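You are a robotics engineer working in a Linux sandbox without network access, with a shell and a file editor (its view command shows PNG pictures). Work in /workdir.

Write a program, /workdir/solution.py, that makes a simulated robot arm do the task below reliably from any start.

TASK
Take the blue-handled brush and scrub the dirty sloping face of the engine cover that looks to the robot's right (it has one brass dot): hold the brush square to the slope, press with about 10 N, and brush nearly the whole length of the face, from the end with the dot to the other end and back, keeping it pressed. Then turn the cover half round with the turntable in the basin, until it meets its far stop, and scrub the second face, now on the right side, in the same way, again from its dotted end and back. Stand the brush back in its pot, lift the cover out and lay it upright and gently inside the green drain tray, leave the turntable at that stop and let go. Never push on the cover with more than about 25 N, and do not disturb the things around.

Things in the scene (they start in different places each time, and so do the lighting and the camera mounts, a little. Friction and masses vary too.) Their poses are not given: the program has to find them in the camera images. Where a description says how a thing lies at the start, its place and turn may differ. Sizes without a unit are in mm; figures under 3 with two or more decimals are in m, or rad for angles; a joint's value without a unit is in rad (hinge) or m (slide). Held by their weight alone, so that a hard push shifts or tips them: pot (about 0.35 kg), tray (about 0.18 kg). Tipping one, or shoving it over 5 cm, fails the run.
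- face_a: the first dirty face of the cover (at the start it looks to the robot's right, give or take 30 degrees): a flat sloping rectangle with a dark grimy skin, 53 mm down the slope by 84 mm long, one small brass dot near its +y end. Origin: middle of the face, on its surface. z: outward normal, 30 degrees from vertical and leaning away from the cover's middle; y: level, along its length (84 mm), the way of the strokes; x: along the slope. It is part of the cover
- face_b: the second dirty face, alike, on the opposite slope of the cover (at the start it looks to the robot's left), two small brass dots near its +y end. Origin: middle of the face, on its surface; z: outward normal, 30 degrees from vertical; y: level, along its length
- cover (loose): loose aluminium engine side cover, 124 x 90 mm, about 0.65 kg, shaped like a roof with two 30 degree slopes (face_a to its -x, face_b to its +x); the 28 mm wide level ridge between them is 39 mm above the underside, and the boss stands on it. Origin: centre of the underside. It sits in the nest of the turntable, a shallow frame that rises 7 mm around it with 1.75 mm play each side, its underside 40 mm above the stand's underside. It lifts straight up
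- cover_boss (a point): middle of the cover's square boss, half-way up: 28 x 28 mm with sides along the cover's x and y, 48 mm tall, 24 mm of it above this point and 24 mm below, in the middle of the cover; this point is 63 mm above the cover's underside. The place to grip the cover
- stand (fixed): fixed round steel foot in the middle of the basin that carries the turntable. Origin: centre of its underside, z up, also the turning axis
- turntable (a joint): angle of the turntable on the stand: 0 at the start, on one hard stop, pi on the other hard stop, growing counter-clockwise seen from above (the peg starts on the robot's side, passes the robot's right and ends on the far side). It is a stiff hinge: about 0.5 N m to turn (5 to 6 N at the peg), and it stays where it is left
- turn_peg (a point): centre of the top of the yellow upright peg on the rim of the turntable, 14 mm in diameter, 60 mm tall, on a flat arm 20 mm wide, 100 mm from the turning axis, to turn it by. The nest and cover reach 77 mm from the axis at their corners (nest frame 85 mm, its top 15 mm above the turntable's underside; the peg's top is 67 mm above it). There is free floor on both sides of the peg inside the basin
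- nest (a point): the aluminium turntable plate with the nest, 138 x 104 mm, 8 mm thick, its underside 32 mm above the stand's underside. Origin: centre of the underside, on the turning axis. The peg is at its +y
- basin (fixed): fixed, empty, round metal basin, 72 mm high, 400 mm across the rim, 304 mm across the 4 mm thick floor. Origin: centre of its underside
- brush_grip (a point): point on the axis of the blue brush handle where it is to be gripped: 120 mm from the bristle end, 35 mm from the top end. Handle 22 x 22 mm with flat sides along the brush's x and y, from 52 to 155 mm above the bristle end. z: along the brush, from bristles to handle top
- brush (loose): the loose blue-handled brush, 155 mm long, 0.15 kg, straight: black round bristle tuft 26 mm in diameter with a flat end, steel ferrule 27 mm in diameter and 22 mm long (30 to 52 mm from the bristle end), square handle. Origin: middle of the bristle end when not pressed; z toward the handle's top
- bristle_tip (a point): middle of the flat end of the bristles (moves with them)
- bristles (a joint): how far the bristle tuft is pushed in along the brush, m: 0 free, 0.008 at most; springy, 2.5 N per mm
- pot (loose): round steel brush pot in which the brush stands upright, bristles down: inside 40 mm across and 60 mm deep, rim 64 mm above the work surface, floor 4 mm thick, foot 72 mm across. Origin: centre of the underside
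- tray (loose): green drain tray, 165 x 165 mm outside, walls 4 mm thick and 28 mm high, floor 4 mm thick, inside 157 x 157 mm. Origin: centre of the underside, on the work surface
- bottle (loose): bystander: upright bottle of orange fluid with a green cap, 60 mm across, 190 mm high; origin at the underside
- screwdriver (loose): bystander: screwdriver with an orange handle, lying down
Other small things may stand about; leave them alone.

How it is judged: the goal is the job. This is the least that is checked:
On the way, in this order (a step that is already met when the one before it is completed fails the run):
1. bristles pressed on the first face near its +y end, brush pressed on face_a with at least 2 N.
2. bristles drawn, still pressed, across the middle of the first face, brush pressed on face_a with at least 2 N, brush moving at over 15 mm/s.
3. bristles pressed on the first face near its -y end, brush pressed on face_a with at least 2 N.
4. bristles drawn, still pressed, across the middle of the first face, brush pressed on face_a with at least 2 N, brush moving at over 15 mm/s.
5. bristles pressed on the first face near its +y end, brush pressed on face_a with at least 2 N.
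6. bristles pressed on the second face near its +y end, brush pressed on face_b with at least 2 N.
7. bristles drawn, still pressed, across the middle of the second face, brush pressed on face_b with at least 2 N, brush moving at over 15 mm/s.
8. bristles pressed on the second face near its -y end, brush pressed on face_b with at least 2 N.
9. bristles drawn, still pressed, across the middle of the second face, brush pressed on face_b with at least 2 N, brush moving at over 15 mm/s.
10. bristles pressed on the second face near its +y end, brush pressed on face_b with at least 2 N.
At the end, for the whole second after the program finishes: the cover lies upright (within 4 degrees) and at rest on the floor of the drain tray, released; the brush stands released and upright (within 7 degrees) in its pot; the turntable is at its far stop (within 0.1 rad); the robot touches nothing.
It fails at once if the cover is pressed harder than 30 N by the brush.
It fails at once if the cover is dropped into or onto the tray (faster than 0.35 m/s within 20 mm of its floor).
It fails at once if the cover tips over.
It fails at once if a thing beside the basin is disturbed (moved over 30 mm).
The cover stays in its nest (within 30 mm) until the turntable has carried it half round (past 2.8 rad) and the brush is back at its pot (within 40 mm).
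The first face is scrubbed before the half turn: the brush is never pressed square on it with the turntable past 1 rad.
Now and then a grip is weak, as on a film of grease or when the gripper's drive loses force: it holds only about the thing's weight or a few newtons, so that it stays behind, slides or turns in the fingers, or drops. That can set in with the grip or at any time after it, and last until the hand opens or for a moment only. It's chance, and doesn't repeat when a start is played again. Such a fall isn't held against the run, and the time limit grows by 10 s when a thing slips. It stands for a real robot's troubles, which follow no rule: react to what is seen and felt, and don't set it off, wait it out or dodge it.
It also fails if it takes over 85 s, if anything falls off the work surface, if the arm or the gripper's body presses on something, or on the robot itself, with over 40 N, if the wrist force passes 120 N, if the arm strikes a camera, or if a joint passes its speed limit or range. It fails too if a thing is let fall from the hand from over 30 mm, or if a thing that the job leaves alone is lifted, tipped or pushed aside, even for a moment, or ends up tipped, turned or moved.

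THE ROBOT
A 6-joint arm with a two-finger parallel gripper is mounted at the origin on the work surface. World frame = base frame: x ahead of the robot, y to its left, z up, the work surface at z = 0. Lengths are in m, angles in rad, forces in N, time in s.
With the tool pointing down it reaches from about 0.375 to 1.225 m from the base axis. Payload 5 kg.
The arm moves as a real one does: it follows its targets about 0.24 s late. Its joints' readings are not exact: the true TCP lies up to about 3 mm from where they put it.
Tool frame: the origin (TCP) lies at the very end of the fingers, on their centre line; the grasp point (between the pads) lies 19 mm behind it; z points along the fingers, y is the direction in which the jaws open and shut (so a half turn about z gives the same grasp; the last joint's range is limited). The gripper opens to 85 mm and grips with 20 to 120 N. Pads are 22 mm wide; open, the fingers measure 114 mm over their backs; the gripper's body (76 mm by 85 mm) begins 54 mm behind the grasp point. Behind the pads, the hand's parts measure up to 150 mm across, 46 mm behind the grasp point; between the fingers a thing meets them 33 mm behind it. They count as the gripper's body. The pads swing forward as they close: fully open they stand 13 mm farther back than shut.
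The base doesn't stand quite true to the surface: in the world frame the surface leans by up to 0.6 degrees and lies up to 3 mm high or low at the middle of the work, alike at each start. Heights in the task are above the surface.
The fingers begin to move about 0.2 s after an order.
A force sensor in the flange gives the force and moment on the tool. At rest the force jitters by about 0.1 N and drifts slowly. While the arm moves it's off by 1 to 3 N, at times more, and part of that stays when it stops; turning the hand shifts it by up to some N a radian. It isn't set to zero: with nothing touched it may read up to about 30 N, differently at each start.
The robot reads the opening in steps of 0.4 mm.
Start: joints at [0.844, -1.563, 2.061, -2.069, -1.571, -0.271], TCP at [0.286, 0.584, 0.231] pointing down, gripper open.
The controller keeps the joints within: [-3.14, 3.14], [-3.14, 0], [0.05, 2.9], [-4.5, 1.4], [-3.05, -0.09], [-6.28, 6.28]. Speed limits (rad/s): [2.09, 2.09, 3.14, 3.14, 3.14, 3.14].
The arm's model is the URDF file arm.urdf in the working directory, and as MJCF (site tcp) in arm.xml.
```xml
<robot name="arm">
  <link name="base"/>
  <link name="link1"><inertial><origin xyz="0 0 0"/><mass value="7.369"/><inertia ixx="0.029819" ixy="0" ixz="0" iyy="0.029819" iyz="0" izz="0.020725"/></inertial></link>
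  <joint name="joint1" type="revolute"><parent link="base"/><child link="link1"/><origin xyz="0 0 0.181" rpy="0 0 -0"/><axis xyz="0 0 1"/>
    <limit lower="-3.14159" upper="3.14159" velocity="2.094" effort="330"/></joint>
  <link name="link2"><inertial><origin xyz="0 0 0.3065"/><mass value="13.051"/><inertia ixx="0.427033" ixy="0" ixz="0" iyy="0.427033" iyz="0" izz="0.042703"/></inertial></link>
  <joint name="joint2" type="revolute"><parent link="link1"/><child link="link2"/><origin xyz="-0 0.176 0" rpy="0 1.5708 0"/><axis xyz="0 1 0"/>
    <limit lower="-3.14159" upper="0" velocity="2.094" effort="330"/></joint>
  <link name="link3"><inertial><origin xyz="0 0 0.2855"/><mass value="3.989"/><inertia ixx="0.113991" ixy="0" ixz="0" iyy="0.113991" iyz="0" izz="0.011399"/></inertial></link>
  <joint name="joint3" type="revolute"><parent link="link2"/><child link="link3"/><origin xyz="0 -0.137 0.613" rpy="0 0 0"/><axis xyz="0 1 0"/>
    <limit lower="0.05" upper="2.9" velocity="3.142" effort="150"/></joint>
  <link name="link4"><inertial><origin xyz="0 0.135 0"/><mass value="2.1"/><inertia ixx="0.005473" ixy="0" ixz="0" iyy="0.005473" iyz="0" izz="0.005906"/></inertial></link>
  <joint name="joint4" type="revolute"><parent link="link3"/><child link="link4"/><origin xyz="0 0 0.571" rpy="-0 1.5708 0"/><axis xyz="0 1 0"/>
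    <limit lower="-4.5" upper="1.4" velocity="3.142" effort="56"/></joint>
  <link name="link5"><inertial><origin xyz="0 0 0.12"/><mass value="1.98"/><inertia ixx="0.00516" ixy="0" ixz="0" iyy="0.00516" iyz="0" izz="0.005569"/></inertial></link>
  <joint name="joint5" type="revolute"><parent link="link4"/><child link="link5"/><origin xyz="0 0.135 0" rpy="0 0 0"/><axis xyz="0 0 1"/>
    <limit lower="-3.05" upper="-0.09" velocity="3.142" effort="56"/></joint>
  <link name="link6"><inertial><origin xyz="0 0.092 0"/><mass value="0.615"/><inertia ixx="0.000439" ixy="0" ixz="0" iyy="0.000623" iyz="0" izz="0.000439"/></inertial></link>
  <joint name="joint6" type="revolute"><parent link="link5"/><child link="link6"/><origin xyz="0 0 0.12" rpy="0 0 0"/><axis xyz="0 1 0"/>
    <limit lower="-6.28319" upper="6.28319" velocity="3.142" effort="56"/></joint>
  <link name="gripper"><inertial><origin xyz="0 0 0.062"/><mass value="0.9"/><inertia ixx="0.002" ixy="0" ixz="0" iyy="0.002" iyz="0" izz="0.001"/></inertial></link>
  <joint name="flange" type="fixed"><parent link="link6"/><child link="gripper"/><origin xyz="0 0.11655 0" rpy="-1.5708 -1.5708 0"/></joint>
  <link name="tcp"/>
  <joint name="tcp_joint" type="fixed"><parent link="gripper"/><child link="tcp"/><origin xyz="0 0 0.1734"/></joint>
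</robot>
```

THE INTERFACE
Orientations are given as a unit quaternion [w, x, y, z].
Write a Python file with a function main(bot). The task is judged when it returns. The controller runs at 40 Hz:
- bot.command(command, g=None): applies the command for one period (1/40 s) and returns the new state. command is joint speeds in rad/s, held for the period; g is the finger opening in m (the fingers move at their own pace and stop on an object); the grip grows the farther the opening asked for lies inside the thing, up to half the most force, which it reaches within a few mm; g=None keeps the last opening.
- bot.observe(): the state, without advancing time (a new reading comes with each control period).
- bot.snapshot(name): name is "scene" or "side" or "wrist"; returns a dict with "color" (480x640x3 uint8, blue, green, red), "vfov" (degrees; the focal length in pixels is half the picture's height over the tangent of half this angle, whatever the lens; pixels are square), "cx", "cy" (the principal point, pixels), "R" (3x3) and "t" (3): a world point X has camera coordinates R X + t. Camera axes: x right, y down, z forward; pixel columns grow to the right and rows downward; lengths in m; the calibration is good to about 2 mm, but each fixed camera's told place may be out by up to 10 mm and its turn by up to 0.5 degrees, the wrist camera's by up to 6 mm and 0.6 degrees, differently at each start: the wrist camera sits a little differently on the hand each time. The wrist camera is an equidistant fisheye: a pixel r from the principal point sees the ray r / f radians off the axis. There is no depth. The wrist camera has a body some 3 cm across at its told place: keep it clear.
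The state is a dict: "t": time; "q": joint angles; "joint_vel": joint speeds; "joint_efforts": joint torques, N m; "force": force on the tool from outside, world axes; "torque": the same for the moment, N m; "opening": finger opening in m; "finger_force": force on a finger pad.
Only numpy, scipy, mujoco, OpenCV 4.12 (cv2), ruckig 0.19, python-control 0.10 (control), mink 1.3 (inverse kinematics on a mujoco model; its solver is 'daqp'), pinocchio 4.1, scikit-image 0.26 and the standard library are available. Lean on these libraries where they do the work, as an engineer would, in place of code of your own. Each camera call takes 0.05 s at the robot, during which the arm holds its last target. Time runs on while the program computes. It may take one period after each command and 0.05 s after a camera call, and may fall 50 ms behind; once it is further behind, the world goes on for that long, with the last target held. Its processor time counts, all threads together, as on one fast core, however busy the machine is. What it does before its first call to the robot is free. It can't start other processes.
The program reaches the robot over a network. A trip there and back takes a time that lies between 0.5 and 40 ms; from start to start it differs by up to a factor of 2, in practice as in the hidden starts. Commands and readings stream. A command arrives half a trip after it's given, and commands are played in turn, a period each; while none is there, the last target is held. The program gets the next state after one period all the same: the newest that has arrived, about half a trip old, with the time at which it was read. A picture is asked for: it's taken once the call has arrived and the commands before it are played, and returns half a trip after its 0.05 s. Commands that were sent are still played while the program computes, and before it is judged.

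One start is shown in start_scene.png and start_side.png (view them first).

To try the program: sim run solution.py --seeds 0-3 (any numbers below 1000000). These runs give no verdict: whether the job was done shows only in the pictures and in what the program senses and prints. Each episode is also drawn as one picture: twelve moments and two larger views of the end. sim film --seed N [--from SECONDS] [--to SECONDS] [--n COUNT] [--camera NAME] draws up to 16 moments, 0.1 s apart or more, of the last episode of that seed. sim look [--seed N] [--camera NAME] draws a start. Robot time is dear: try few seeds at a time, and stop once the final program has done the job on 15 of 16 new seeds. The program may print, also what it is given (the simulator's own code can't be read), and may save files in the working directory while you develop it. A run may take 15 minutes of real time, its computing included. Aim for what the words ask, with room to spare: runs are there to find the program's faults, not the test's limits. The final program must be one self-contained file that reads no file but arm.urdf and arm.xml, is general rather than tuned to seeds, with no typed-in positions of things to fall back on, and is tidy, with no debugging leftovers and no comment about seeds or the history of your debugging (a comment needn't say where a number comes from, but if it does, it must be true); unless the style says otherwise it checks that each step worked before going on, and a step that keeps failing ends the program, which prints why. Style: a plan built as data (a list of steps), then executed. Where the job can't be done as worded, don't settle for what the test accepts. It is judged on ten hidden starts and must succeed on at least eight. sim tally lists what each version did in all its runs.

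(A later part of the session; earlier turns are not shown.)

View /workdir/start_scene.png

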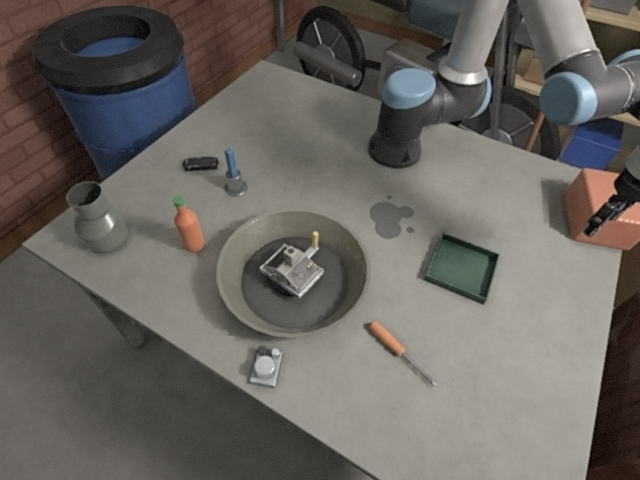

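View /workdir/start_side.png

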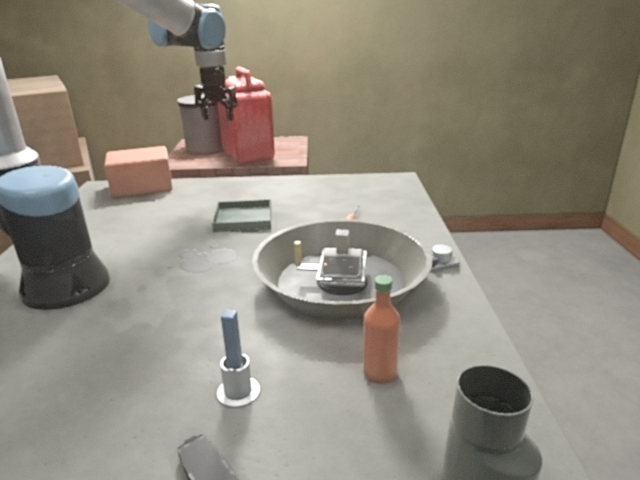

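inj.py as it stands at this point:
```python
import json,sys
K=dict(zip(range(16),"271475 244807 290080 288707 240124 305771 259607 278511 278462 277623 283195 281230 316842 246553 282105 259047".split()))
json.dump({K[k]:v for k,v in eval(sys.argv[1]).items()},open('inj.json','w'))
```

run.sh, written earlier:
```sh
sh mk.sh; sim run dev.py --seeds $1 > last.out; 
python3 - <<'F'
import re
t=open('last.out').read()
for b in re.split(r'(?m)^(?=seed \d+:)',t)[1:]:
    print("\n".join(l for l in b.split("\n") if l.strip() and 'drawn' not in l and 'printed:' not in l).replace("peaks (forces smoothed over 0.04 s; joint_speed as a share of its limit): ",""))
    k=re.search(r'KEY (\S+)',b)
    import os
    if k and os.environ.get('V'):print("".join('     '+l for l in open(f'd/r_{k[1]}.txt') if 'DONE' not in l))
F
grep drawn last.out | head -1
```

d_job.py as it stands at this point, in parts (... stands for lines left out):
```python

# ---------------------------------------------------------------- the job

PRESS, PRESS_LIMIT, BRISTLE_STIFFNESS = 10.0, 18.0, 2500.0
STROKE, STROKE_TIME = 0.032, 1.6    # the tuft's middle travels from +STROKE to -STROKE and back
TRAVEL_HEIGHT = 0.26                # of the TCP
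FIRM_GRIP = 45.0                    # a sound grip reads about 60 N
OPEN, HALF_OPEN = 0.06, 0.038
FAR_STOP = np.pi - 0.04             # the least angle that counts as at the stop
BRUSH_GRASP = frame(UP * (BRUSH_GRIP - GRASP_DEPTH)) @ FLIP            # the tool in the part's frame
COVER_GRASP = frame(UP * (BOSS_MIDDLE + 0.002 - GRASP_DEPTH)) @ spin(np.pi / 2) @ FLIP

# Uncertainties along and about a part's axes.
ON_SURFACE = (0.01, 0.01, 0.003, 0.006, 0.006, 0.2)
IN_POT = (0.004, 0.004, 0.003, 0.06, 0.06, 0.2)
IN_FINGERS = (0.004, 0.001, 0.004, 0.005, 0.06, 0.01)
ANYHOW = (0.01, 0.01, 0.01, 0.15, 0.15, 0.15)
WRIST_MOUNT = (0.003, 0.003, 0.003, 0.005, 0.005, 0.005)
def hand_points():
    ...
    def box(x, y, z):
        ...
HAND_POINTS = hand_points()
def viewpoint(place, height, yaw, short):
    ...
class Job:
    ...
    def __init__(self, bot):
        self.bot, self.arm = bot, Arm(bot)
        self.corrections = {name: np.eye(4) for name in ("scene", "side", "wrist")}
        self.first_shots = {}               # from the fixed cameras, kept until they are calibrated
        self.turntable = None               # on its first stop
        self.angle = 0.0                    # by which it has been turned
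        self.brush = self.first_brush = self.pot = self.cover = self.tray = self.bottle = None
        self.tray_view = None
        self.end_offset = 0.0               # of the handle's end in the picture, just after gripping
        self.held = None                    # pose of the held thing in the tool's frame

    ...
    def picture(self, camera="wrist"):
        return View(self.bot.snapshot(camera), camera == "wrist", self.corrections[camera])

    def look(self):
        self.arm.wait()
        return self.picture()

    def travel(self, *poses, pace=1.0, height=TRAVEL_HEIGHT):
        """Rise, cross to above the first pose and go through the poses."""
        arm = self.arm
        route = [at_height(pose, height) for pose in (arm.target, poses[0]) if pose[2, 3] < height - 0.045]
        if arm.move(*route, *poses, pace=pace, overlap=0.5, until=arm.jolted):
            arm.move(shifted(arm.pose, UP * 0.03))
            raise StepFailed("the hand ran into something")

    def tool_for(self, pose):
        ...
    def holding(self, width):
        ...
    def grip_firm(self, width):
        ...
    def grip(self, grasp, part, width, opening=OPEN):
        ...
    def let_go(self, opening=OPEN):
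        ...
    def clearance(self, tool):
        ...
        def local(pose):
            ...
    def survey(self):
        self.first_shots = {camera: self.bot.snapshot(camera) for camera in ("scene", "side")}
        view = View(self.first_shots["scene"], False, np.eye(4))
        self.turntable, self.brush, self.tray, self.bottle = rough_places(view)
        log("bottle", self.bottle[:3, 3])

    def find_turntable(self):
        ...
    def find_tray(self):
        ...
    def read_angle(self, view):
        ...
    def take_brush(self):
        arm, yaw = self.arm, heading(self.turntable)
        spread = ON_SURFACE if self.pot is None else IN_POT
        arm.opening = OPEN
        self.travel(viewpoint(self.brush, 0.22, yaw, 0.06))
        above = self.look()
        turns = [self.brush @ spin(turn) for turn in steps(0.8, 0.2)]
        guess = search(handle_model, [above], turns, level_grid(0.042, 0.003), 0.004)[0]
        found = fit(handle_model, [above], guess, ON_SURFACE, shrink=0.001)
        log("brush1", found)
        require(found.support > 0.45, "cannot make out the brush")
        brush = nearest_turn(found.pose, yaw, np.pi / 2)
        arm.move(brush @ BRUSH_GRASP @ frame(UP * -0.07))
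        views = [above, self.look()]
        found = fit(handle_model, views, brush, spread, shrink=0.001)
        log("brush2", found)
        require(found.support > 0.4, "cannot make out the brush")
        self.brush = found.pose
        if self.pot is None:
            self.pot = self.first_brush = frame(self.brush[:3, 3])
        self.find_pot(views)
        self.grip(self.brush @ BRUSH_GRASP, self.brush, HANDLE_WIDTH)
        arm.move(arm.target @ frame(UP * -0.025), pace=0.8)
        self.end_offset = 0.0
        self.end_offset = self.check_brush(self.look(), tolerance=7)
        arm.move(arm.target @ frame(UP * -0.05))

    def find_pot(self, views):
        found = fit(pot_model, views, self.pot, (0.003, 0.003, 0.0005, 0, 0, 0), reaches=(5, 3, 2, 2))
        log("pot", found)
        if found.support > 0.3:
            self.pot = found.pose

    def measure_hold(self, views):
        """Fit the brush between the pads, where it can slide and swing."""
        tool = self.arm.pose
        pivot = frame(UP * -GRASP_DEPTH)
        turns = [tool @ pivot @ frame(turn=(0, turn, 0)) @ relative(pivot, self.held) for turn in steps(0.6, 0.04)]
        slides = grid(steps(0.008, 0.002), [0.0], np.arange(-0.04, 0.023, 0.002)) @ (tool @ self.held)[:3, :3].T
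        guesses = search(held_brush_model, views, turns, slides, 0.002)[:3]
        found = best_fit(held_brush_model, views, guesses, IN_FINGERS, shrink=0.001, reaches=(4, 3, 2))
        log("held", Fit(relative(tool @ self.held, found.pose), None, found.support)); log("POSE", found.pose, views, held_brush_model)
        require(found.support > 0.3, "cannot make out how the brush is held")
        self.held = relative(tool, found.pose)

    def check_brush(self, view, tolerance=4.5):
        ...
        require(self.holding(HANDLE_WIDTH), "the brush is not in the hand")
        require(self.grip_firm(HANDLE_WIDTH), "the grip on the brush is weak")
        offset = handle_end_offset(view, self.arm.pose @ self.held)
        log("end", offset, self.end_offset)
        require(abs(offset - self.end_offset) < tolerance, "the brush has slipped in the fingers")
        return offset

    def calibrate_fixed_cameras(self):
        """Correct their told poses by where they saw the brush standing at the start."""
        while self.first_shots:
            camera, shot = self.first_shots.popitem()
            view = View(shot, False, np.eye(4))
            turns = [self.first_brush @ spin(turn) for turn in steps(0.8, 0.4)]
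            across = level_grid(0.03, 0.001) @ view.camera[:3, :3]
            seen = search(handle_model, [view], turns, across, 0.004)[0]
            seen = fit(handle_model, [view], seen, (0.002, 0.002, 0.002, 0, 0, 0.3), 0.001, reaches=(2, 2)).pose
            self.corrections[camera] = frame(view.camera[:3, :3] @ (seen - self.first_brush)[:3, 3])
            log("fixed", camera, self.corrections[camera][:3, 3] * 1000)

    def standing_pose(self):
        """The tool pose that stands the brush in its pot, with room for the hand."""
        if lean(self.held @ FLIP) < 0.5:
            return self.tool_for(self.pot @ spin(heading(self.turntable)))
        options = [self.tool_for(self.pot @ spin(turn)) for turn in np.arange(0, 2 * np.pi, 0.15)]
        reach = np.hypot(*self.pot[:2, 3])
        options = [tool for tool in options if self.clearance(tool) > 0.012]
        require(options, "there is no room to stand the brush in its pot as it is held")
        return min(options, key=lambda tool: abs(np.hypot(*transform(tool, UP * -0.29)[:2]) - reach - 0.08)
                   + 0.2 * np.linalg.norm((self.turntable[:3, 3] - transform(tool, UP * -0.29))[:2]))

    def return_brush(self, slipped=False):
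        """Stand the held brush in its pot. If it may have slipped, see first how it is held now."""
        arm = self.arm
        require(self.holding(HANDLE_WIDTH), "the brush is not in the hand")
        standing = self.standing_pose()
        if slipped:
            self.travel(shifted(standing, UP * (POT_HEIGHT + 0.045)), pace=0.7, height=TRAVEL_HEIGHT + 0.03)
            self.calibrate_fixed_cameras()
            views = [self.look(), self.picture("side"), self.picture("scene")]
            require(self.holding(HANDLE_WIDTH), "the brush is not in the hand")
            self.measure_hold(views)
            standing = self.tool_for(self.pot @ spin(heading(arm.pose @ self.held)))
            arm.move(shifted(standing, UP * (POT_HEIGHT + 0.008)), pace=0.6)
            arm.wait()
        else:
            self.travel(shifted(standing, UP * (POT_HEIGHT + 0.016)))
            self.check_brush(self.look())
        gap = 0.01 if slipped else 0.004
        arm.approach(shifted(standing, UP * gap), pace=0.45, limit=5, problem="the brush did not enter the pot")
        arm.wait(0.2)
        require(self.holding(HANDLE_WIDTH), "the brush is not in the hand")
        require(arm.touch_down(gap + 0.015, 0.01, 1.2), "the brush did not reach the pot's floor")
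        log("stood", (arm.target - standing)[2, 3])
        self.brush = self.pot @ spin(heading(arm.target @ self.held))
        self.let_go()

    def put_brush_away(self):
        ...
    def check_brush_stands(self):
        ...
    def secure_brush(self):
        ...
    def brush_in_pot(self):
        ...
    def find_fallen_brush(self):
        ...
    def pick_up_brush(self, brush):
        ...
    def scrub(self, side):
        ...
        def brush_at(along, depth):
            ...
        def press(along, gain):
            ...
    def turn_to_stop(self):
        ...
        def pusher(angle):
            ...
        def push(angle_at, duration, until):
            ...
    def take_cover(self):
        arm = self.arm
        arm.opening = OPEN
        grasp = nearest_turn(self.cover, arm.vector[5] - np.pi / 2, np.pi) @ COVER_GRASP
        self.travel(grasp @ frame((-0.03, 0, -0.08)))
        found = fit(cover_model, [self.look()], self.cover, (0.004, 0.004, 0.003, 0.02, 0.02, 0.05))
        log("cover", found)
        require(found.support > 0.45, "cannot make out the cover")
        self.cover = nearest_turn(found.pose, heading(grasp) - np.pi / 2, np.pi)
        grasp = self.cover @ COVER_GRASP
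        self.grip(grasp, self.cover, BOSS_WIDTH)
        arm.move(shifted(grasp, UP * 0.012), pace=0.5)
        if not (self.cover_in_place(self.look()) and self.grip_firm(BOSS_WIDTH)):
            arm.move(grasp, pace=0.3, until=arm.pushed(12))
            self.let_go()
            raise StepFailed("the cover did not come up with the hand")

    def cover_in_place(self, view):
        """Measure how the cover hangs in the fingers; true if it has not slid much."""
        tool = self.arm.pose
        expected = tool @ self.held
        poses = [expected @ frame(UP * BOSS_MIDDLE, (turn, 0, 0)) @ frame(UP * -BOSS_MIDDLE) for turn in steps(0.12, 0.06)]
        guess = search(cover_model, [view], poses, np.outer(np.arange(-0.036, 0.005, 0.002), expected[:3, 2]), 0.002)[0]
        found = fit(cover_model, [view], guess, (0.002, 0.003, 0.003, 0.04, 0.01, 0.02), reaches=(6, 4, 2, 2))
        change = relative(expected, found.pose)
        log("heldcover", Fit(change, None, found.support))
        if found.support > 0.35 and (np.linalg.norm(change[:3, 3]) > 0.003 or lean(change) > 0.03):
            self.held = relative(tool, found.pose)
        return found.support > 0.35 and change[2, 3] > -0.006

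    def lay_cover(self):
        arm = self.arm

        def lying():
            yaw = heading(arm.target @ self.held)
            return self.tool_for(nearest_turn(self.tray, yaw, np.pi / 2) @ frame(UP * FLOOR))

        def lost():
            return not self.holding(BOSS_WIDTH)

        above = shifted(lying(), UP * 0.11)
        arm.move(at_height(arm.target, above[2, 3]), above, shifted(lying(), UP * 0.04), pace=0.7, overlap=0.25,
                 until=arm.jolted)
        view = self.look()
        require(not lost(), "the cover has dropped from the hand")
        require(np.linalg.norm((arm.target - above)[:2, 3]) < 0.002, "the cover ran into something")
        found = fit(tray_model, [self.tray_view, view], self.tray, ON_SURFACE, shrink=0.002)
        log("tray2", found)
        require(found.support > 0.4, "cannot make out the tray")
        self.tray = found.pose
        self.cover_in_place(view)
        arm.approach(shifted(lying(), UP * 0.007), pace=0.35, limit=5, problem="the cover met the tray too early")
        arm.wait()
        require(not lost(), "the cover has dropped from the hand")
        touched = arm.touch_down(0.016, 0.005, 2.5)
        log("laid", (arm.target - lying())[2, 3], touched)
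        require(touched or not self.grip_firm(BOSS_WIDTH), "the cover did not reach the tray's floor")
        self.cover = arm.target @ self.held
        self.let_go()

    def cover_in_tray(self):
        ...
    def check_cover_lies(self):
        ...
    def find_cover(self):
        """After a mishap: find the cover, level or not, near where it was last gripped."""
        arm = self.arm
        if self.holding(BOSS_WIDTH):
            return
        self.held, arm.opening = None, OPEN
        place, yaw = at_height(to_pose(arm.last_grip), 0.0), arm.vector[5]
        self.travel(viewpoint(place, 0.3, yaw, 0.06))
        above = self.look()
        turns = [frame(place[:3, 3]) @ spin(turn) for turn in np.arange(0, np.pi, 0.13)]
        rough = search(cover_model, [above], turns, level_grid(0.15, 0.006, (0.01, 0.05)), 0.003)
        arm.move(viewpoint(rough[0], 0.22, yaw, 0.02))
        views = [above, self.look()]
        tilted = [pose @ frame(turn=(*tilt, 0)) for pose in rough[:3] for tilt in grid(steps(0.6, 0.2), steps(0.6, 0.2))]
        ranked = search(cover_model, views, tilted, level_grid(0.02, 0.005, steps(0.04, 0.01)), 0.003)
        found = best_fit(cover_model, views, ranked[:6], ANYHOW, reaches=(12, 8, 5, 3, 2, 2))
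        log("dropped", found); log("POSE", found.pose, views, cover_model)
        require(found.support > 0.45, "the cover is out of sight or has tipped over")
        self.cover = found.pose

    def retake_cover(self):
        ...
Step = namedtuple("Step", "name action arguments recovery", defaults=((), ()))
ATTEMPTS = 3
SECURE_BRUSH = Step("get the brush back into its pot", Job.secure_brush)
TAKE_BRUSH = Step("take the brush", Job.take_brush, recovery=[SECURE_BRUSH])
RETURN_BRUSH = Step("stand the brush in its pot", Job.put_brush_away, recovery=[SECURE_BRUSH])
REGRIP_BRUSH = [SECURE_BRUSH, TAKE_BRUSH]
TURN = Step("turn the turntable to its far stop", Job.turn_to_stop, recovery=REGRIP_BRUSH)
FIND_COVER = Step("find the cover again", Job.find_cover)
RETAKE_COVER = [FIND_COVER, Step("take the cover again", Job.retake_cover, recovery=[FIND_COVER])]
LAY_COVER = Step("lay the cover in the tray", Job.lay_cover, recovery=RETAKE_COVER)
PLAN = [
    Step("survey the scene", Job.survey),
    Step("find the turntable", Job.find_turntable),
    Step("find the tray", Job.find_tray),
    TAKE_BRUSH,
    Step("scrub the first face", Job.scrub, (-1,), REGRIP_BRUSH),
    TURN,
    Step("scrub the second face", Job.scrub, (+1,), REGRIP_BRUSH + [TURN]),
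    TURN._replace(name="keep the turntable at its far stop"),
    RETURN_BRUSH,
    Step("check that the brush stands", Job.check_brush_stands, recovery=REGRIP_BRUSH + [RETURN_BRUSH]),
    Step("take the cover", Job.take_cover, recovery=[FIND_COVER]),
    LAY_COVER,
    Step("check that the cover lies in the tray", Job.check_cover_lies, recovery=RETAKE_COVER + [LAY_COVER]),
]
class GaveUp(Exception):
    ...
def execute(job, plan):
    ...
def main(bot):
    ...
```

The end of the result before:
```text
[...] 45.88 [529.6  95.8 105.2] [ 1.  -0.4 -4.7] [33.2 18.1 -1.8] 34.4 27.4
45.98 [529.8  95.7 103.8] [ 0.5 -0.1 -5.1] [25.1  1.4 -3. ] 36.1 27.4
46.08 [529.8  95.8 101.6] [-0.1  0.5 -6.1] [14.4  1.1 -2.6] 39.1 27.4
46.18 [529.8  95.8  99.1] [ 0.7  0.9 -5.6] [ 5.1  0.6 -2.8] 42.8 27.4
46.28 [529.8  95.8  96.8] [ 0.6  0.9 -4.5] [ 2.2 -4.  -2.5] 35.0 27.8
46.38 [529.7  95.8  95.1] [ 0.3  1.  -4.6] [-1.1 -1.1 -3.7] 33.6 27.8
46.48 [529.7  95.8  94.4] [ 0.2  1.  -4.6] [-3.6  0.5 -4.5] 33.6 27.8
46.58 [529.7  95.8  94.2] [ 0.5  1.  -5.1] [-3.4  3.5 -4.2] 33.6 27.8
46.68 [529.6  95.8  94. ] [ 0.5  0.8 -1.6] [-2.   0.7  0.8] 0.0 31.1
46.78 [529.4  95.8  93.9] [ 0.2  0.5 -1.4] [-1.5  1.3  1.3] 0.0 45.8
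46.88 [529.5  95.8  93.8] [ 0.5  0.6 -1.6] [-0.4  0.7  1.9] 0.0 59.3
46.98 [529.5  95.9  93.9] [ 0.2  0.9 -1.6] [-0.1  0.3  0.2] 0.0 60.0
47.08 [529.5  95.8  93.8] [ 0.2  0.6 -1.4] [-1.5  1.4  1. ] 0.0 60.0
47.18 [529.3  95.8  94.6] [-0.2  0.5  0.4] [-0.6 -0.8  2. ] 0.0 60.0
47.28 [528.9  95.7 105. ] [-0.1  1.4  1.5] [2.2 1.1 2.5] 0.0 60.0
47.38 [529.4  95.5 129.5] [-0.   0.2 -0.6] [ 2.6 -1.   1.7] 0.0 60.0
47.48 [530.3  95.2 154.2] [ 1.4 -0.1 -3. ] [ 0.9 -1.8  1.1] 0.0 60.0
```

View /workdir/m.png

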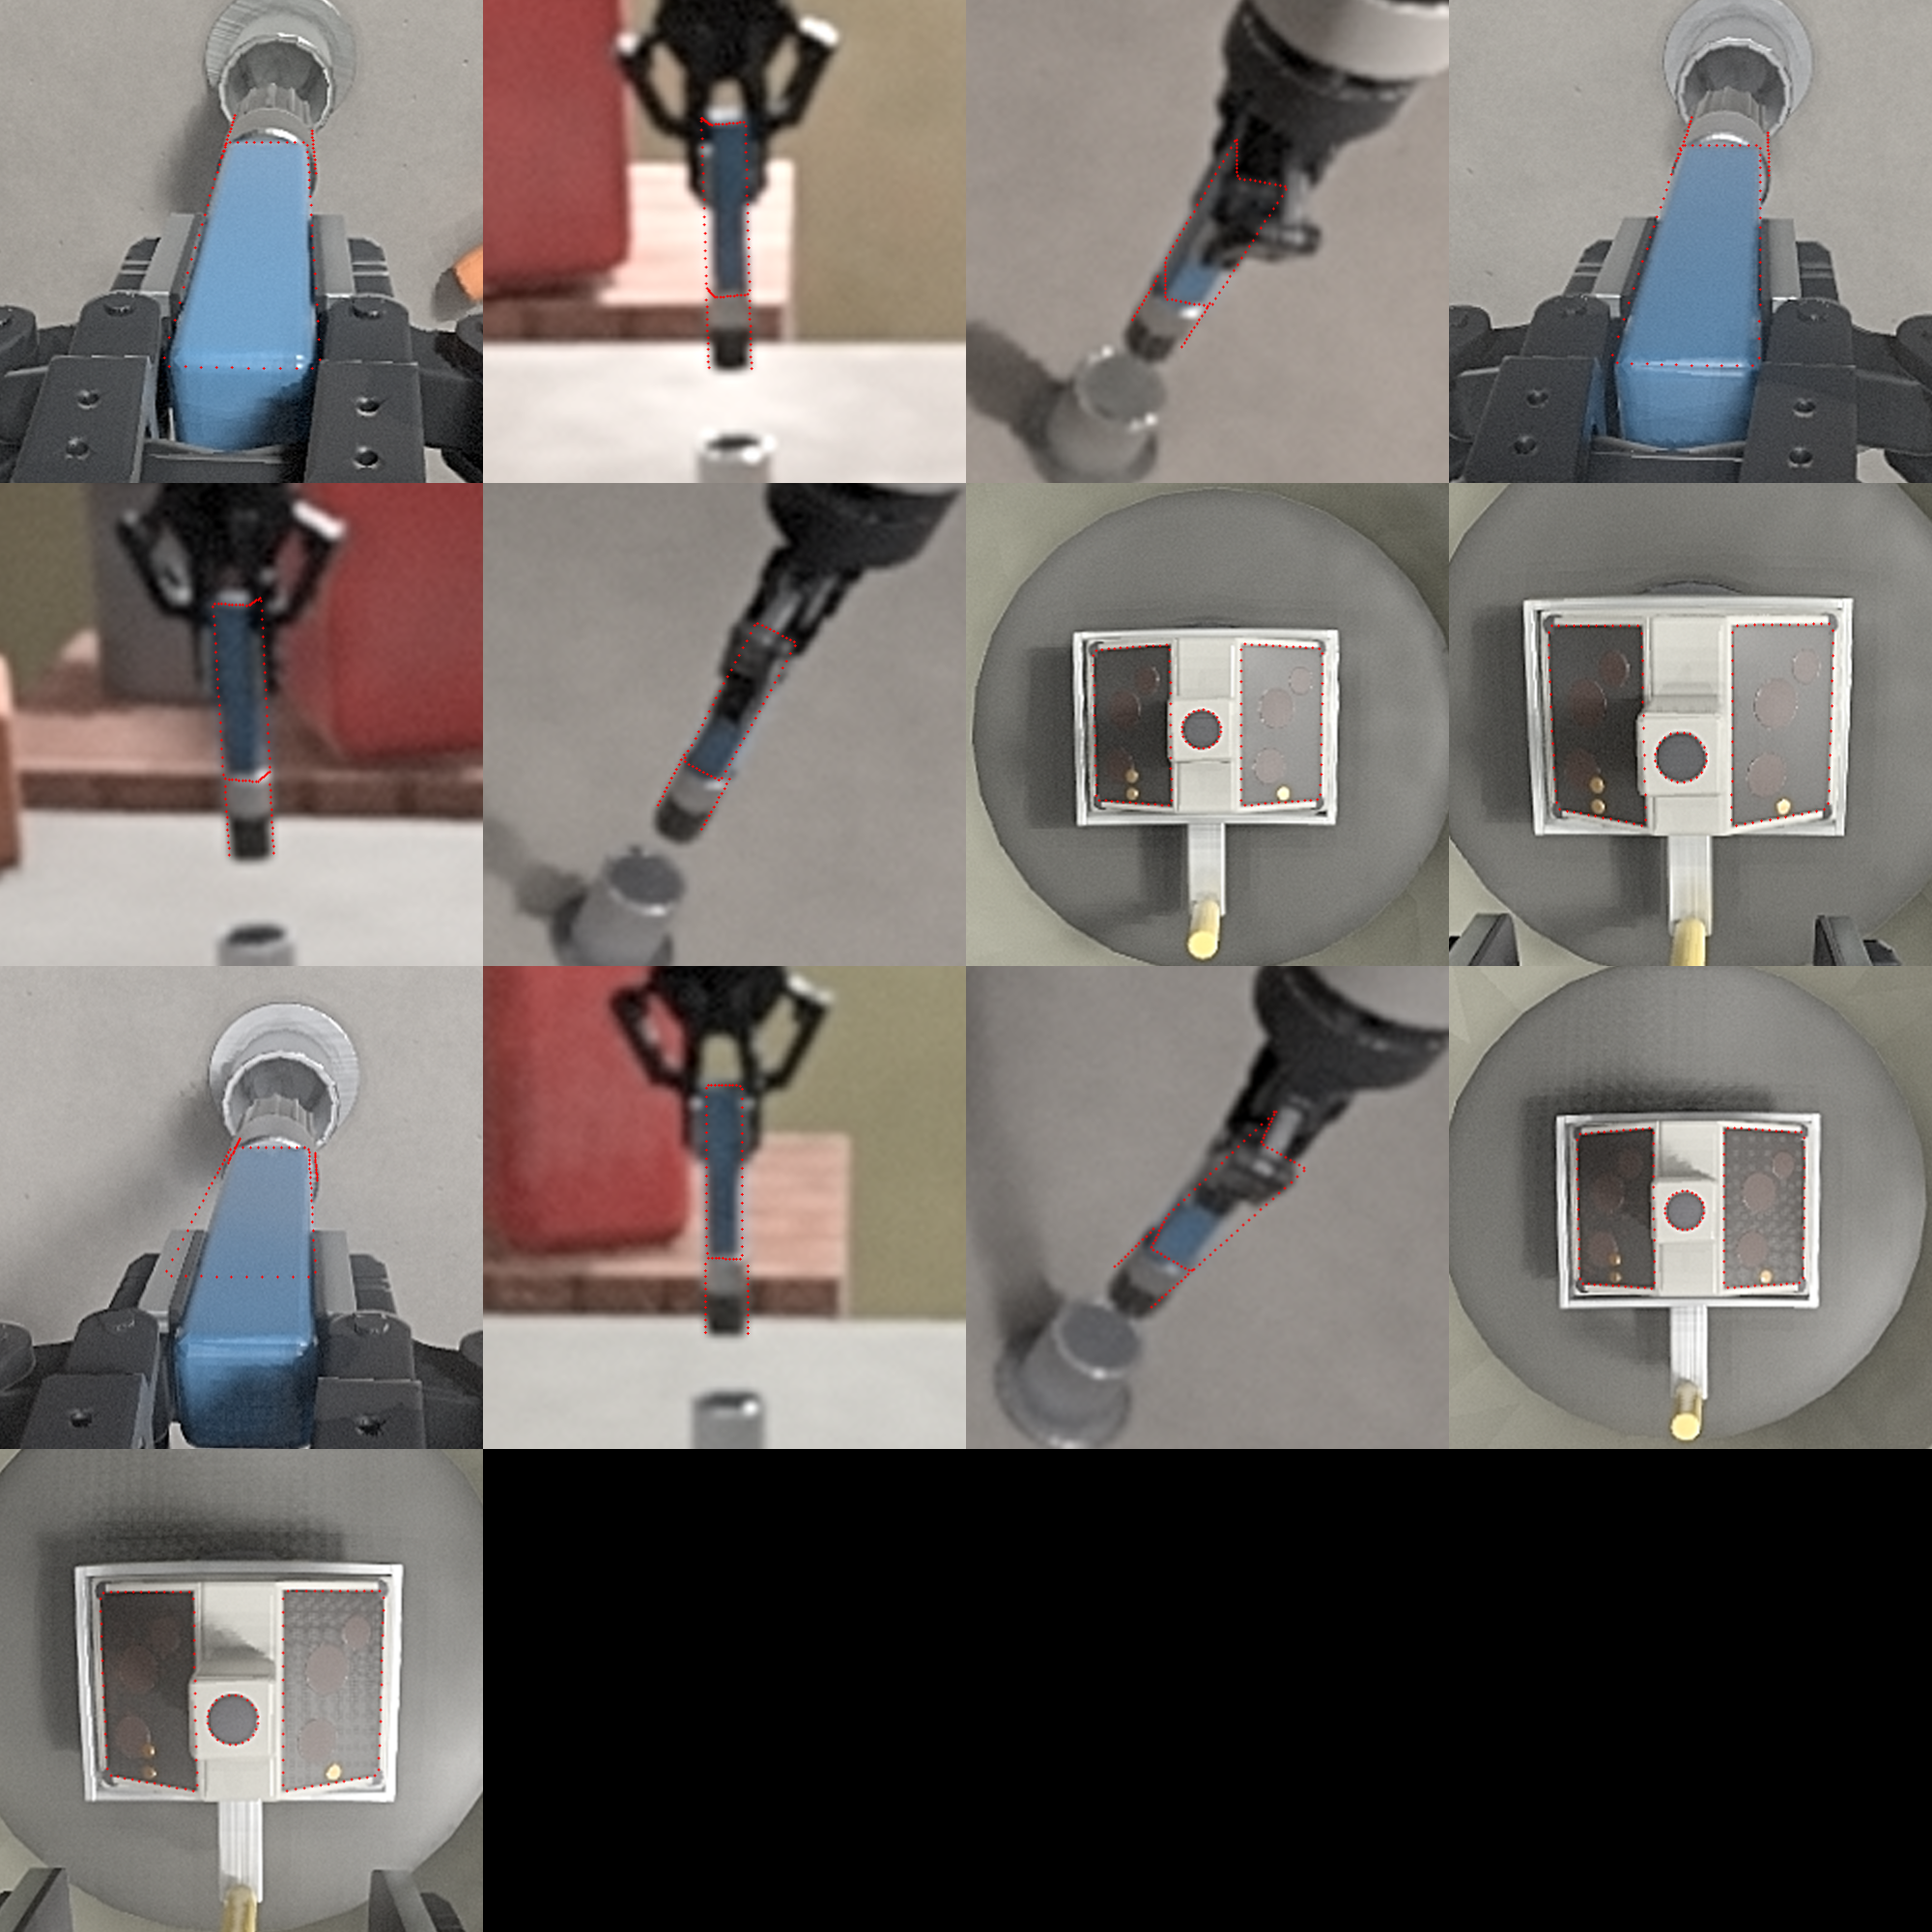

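```bash
cd /workdir; python3 - <<'E'
s=open('d_job.py').read()
def R(a,b,n=1):
    global s
    assert s.count(a)>=1,a
    s=s.replace(a,b)
def S(a,b,new):
    global s
    i=s.index(a);j=s.index(b,i);s=s[:i]+new+s[j:]
S('''        self.corrections = {''','''        self.turntable = None''','''        self.corrections = {"wrist": np.eye(4)}     # to the told poses of the calibrated cameras
        self.references = {}                # fixed cameras' shots of the held brush, with its true pose
''')
R("self.brush = self.first_brush = self.pot","self.brush = self.pot")
R('''        self.first_shots = {camera: self.bot.snapshot(camera) for camera in ("scene", "side")}
        view = View(self.first_shots["scene"], False, np.eye(4))
''','''        view = View(self.bot.snapshot("scene"), False, np.eye(4))
''')
R("self.pot = self.first_brush = frame","self.pot = frame")
S('''        arm.move(arm.target @ frame(UP * -0.025), pace=0.8)''','''    def find_pot''','''        arm.move(arm.target @ frame(UP * -0.015), pace=0.8)
        try:
            self.end_offset = 0.0
            self.end_offset = self.check_brush(self.look(), tolerance=7)
        except StepFailed:
            arm.touch_down(0.016, 0.015, 6)
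            self.let_go()
            raise
        arm.move(self.tool_for(shifted(self.brush, UP * INSPECTION_HEIGHT)))
        if len(self.corrections) == 1 and not self.references:
            view = self.look()
            shots = {camera: (self.bot.snapshot(camera), arm.pose @ self.held) for camera in ("scene", "side")}
            self.check_brush(view)
            self.references = shots

''')
S('''    def calibrate_fixed_cameras''','''    def standing_pose''','''    def calibrate_fixed_cameras(self):
        """Correct their told poses by where they saw the brush when it was first held over the pot."""
        while self.references:
            camera, (shot, brush) = self.references.popitem()
            view = View(shot, False, np.eye(4))
            axes = view.camera[:3, :3]
            seen = search(held_brush_model, [view], [brush], level_grid(0.03, 0.001) @ axes, 0.003)[0]
            found = fit(held_brush_model, [view], seen, (0,) * 6, 0.001, (0.003, 0.003, 0, 0, 0, 0), (2, 2))
            log("fixed", camera, axes @ (seen - brush)[:3, 3] * 1000, found.support)
            if found.support > 0.3:
                self.corrections[camera] = found.correction @ frame(axes @ (seen - brush)[:3, 3])

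''')
R("return self.tool_for(self.pot @ spin(heading(self.turntable)))","return self.tool_for(self.pot @ spin(heading(self.brush)))")
R("shifted(standing, UP * (POT_HEIGHT + 0.045)), pace=0.7","shifted(standing, UP * INSPECTION_HEIGHT), pace=0.7")
R('''            views = [self.look(), self.picture("side"), self.picture("scene")]
''','''            arm.wait()
            views = [self.picture(camera) for camera in self.corrections]
''')
R("slides, 0.002)[:3]","slides, 0.002)[:4] + [tool @ self.held]")
R("FIRM_GRIP =","INSPECTION_HEIGHT = 0.1             # of the brush's end over the pot's floor while the cameras look at it\nFIRM_GRIP =")
S('''        arm.move(shifted(grasp, UP * 0.012), pace=0.5)''','''    def cover_in_place''','''        arm.move(shifted(grasp, UP * 0.012), pace=0.5)
        if self.cover_in_place(self.look()):
            arm.move(at_height(grasp, max(grasp[2, 3] + 0.012, CARRY_HEIGHT)), pace=0.7,
                     until=lambda: not self.grip_firm(BOSS_WIDTH))
            if self.grip_firm(BOSS_WIDTH):
                return
            self.cover_in_place(self.look())
        gap = (arm.target @ self.held - self.cover)[2, 3]
        if self.holding(BOSS_WIDTH) and gap > 0.002:
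            arm.move(shifted(arm.target, UP * -max(gap - 0.004, 0)), pace=0.5, until=arm.pushed(8))
            arm.touch_down(0.006, 0.005, 4)
        self.let_go()
        raise StepFailed("the cover slipped in the fingers")

''')
R("INSPECTION_HEIGHT = 0.1 ","CARRY_HEIGHT = 0.162                # of the TCP with the cover, which then clears the peg and the rim\nINSPECTION_HEIGHT = 0.1 ")
S('''        def lost():''','''        found = fit(tray_model, [self.tray_view, view]''','''        above = at_height(lying(), CARRY_HEIGHT)
        rise = [at_height(arm.target, CARRY_HEIGHT)] if arm.vector[2] < CARRY_HEIGHT - 0.005 else []
        blocked = arm.move(*rise, above, shifted(lying(), UP * 0.04), pace=0.7, overlap=0.25, until=arm.jolted)
        view = self.look()
        require(self.holding(BOSS_WIDTH), "the cover has dropped from the hand")
        require(not blocked, "the cover ran into something")
''')
R("require(not lost(),","require(self.holding(BOSS_WIDTH),")
R('''        self.held, arm.opening = None, OPEN
        place, yaw''','''        self.held, arm.opening = None, OPEN
        if fit(cover_model, [self.look()], self.cover, ON_SURFACE).support > 0.7:
            return
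        place, yaw''')
R('''        route = [at_height(pose, height) for pose in (arm.target, poses[0]) if pose[2, 3] < height - 0.045]
        if arm.move(*route, *poses,''','''        start, end = ([at_height(pose, height)] if pose[2, 3] < height - 0.045 else [] for pose in (arm.target, goal))
        middle = to_pose((arm.vector + to_vector(goal, arm.vector[5])) / 2)
        inward = 0.42 - np.hypot(*middle[:2, 3])
        detour = [shifted(at_height(middle, height), (inward + 0.02) * unit(middle[:3, 3] * (1, 1, 0)))] * (inward > 0)
        if arm.move(*start, *detour, *end, goal,''')
R('''    def travel(self, *poses, pace=1.0, height=TRAVEL_HEIGHT):
        """Rise, cross to above the first pose and go through the poses."""''','''    def travel(self, goal, pace=1.0, height=TRAVEL_HEIGHT):
        """Rise, cross without passing close to the robot's base, and come down to the goal."""''')
R("] * (inward > 0)","] * int(inward > 0)")
open('d_job.py','w').write(s)
E
python3 inj.py '{1:("take the brush",4.5,.0219,99), 2:("take the brush",1.0,.02205,.35), 3:("find the tray",5.45,.0219,99), 4:("check that the brush stands",4.9,.036,99),5:("turn the turntable to its far stop",1.9,.0221,.25),6:("scrub the second face",1.3,.03,99)}'; V=1 sh run.sh 1-6 | grep -v -e brush1 -e bottle -e angle -e tray -e ' end '
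```

```text
seed 1: ran (71.93 s, 0.31 s of it while the program computed)
  {'wrist_N': 16.3, 'joint_speed': 0.74}
    16.8 s: could not scrub the first face: the grip on the brush is weak
    70.2 s: the job is done
    KEY 244807_1
     4.0 turntable [634.4 -51.4  44.    0.   -0.5 112.3] s=0.95 m=[-4.   2.6  0.6 -0.1 -0.1 -0. ]
     8.8 brush2 [ 509.6 -304.7    1.    -0.1   -0.1  125.9] s=0.79
     8.8 pot [ 510.7 -304.2    0.9    0.     0.     0. ] s=0.58
     10.3 grip 0.02138 62.44
     16.3 INJECT ['take the brush', 4.5, 0.0219, 99]
     16.8 FAIL scrub the first face the grip on the brush is weak
     18.6 fixed side [ 3.  4. -0.] 0.5288
     18.6 fixed scene [3. 7. 0.] 0.7262
     18.9 held [ 0.4 -0.3 -0.2  0.1 -0.8 -0. ] s=0.68
     22.4 stood -0.0005
     25.2 brush2 [ 513.5 -304.1   -0.6   -1.    -1.   126.3] s=0.87
     25.2 pot [ 510.7 -304.2    0.9    0.     0.     0. ] s=0.66
     26.7 grip 0.02138 62.13
     35.4 scrub 0.008866 9.13 9.894 10.63
     44.0 turn 3.185 7.065
     53.6 scrub 0.008862 8.987 9.877 10.49
     57.7 stood -0.00175
     59.1 standing [ 511.6 -302.7    0.4   -0.6   -0.9  125.6] s=0.86
     61.1 cover [631.6 -50.2  43.5   0.6   0.2 -67.7] s=0.93
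     62.7 grip 0.02738 61.03
     63.5 heldcover [ 0.2  0.6 -0.3 -0.2  0.   0.1] s=0.64
     66.3 heldcover [ 0.2  0.5 -0.4 -0.2 -0.   0.1] s=0.63
     68.9 laid 0.001 True
     70.2 lying [490.6 346.3   6.8   0.5  -0.5  82.1] s=0.92

seed 2: ran (56.78 s, 0.07 s of it while the program computed)
  {'wrist_N': 17.12, 'joint_speed': 0.75}
    55.1 s: the job is done
    KEY 290080_1
     3.8 turntable [608.3 -23.9  43.2   0.2  -0.4  67.6] s=0.93 m=[ 1.   4.2  1.  -0.1  0.1  0. ]
     8.8 brush2 [488.1 436.2   3.7  -0.2  -0.1  74.5] s=0.63
     8.8 pot [487.4 434.7   3.8   0.    0.    0. ] s=0.55
     10.3 grip 0.02138 62.4
     12.8 INJECT ['take the brush', 1.0, 0.02205, 0.35]
     19.9 scrub 0.007071 8.23 9.594 11.08
     28.5 turn 3.175 6.121
     37.4 scrub 0.007294 6.997 9.524 10.83
     42.0 stood -0.0005
     43.4 standing [489.6 436.    3.4   0.1  -1.3  75.7] s=0.68
     45.6 cover [ 606.8  -21.9   42.3    0.6    0.8 -112.3] s=0.95
     47.2 grip 0.02738 60.05
     48.0 heldcover [-0.7  0.5 -0.7  0.1  0.1 -0.1] s=0.67
     50.8 heldcover [-0.7  0.6 -0.7  0.1 -0.  -0. ] s=0.74
     53.7 laid -0.00075 True
     55.1 lying [ 478.5 -373.6    0.4    0.7   -0.4   79. ] s=0.92

seed 3: ran (14.66 s, 0.08 s of it while the program computed)
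  {'wrist_N': 4.19, 'joint_speed': 0.75}
    11.4 s: could not take the brush: the grip on the brush is weak
    0.002)[:4] + [tool @ self.held]
                  ~~~~~~^^^^^^^^^^^^^^^^^^^^^^^^^^^^^^^^^^^^^^^^^^^^^^^
      File "/workdir/dev.py", line 376, in search
        ranked.append((score.max(), shifted(pose, offsets[score.argmax()])))
                       ^^^^^^^^^
    AttributeError: 'int' object has no attribute 'max'
    KEY 288707_1
     3.6 turntable [540.5  34.4  46.8   0.4  -0.4  93.1] s=0.91 m=[ 0.1  0.3 -0.3 -0.  -0.2 -0. ]
     8.5 brush2 [ 474.6 -298.     1.4   -0.2   -0.3  120.2] s=0.71
     8.5 pot [ 470.6 -297.2    1.4    0.     0.     0. ] s=0.69
     10.0 grip 0.02138 62.3
     11.4 FAIL take the brush the grip on the brush is weak
     Traceback (most recent call last):
       File "/workdir/dev.py", line 1253, in main
         try: _main(_Bot(bot))
              ~~~~~^^^^^^^^^^^
       File "/workdir/dev.py", line 1218, in main
         execute(job, PLAN)
         ~~~~~~~^^^^^^^^^^^
       File "/workdir/dev.py", line 1212, in execute
         execute(job, step.recovery)
         ~~~~~~~^^^^^^^^^^^^^^^^^^^^
       File "/workdir/dev.py", line 1204, in execute
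         step.action(job, *step.arguments)
         ~~~~~~~~~~~^^^^^^^^^^^^^^^^^^^^^^
       File "/workdir/dev.py", line 908, in secure_brush
         self.return_brush(slipped=True)
         ~~~~~~~~~~~~~~~~~^^^^^^^^^^^^^^
       File "/workdir/dev.py", line 872, in return_brush
         self.measure_hold(views)
         ~~~~~~~~~~~~~~~~~^^^^^^^
       File "/workdir/dev.py", line 823, in measure_hold
         guesses = search(held_brush_model, views, turns, slides, 0.002)[:4] + [tool @ self.held]
                   ~~~~~~^^^^^^^^^^^^^^^^^^^^^^^^^^^^^^^^^^^^^^^^^^^^^^^
       File "/workdir/dev.py", line 376, in search
         ranked.append((score.max(), shifted(pose, offsets[score.argmax()])))
                        ^^^^^^^^^
     AttributeError: 'int' object has no attribute 'max'
     

seed 4: ran (65.15 s, 1.4 s of it while the program computed)
  {'wrist_N': 17.52, 'joint_speed': 0.75}
    63.5 s: the job is done
    KEY 240124_1
     3.6 turntable [560.5  59.1  40.3   0.5  -0.3  67.5] s=0.93 m=[-0.1 -0.7  0.  -0.1 -0.1 -0. ]
     8.6 brush2 [ 427.2 -357.     1.9   -0.1   -0.2   85.2] s=0.62
     8.6 pot [ 423.5 -359.5    1.5    0.     0.     0. ] s=0.56
     10.1 grip 0.02138 61.17
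     18.9 scrub 0.000597 9.179 9.842 10.48
     27.3 turn 3.164 6.127
     35.7 scrub 0.0004538 7.42 9.626 10.67
     39.8 stood -0.00025
     41.1 standing [ 425.  -359.3    1.3    0.1   -0.4   88.4] s=0.79
     43.1 cover [ 559.4   61.5   40.1    0.4    0.5 -112.3] s=0.95
     44.6 grip 0.02738 60.19
     45.5 heldcover [ 0.3  0.7 -0.7 -0.   0.   0.1] s=0.65
     46.0 INJECT ['check that the brush stands', 4.9, 0.036, 99]
     51.8 dropped [554.6  44.7  42.7  -1.7   2.8  66. ] s=0.96
     54.0 cover [553.8  44.7  43.7  -1.7   2.8  65.9] s=0.94
     55.6 grip 0.02738 59.42
     56.4 heldcover [ 0.3  0.7 -0.7  0.1  0.   0.1] s=0.65
     59.3 heldcover [ 0.3  0.8 -0.8  0.2 -0.1  0.1] s=0.67
     62.1 laid 6.939e-18 True
     63.5 lying [390.9 479.    3.7   0.5  -0.6  94.4] s=0.89

seed 5: ran (66.65 s, 0.26 s of it while the program computed)
  {'wrist_N': 17.36, 'joint_speed': 0.75}
    12.9 s: could not take the brush: the grip on the brush is weak
    46.8 s: could not stand the brush in its pot: the brush has slipped in the fingers
    65.0 s: the job is done
    WEAK (10.2, 20.099079608917236) (11.8, 19.491294622421265)
    KEY 305771_1
     3.9 turntable [664.6 -14.8  41.2   0.4  -0.3  77.5] s=0.93 m=[ 1.6 -3.1 -0.7  0.2 -0.  -0. ]
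     8.5 brush2 [362.1 304.5   1.8  -0.2  -0.3 103.8] s=0.62
     8.5 pot [362.7 302.9   1.8   0.    0.    0. ] s=0.38
     10.0 grip 0.02138 62.34
     12.9 FAIL take the brush the grip on the brush is weak
     14.0 inpot 1
     15.6 brush2 [364.9 306.    1.   -0.5  -1.3 103.2] s=0.73
     15.6 pot [362.8 302.6   1.9   0.    0.    0. ] s=0.40
     17.1 grip 0.02138 62.32
     26.8 scrub 0.008647 8.902 9.833 10.74
     35.4 turn 3.182 7.316
     38.2 INJECT ['turn the turntable to its far stop', 1.9, 0.0221, 0.25]
     44.2 scrub 0.004471 9.136 9.919 10.56
     46.8 FAIL stand the brush in its pot the brush has slipped in the fingers
     48.2 fixed side [-10. -12.   0.] 0.8333
     48.2 fixed scene [-5. -6.  0.] 0.6154
     48.5 held [-16.2  -0.   -3.    0.1   5.2  -0.1] s=0.67
     52.0 stood -0.0005
     53.3 standing [365.5 301.5   1.6  -1.3  -0.5 104.7] s=0.80
     55.3 cover [ 662.7  -12.7   41.5    0.7    0.3 -102.4] s=0.96
     56.9 grip 0.02738 60.82
     57.7 heldcover [-0.2  1.  -0.6  0.1  0.1 -0.1] s=0.67
     60.5 heldcover [-0.3  1.  -0.6  0.1  0.1 -0.1] s=0.64
     63.6 laid -0.001625 True
     65.0 lying [ 431.5 -313.3    0.6    0.3   -0.5   74.6] s=0.88

seed 6: ran (29.62 s, 0.06 s of it while the program computed)
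  {'wrist_N': 5.95, 'joint_speed': 0.75}
    13.8 s: could not take the brush: the grip on the brush is weak
    20.9 s: could not take the brush: the grip on the brush is weak
    28.0 s: could not take the brush: the grip on the brush is weak
    Stopped: could not take the brush in 3 tries: the grip on the brush is weak
    WEAK (11.1, 18.910202980041504) (25.7, 10.881417542696)
    KEY 259607_1
6 run
     4.0 turntable [ 555.8 -124.4   47.5    0.4   -0.2   82.5] s=0.94 m=[ 1.7  0.6 -0.  -0.1 -0.1 -0. ]
     9.3 brush2 [492.1 408.2   6.3  -0.1  -0.3 109. ] s=0.68
     9.3 pot [493.2 410.9   6.5   0.    0.    0. ] s=0.58
     10.8 grip 0.02138 62.46
     13.8 FAIL take the brush the grip on the brush is weak
     14.9 inpot 1
     16.4 brush2 [494.5 409.7   6.6  -0.3  -1.2 108.7] s=0.76
     16.4 pot [493.2 410.8   6.6   0.    0.    0. ] s=0.57
     18.0 grip 0.02138 62.34
     20.9 FAIL take the brush the grip on the brush is weak
     22.0 inpot 1
     23.6 brush2 [497.3 410.3   6.8  -0.5  -1.3 108.8] s=0.77
     23.6 pot [493.  410.6   6.7   0.    0.    0. ] s=0.61
     25.1 grip 0.02138 62.22
     28.0 FAIL take the brush the grip on the brush is weak

seed 1 drawn, picture: /workdir/pics/film_55_1.png
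```

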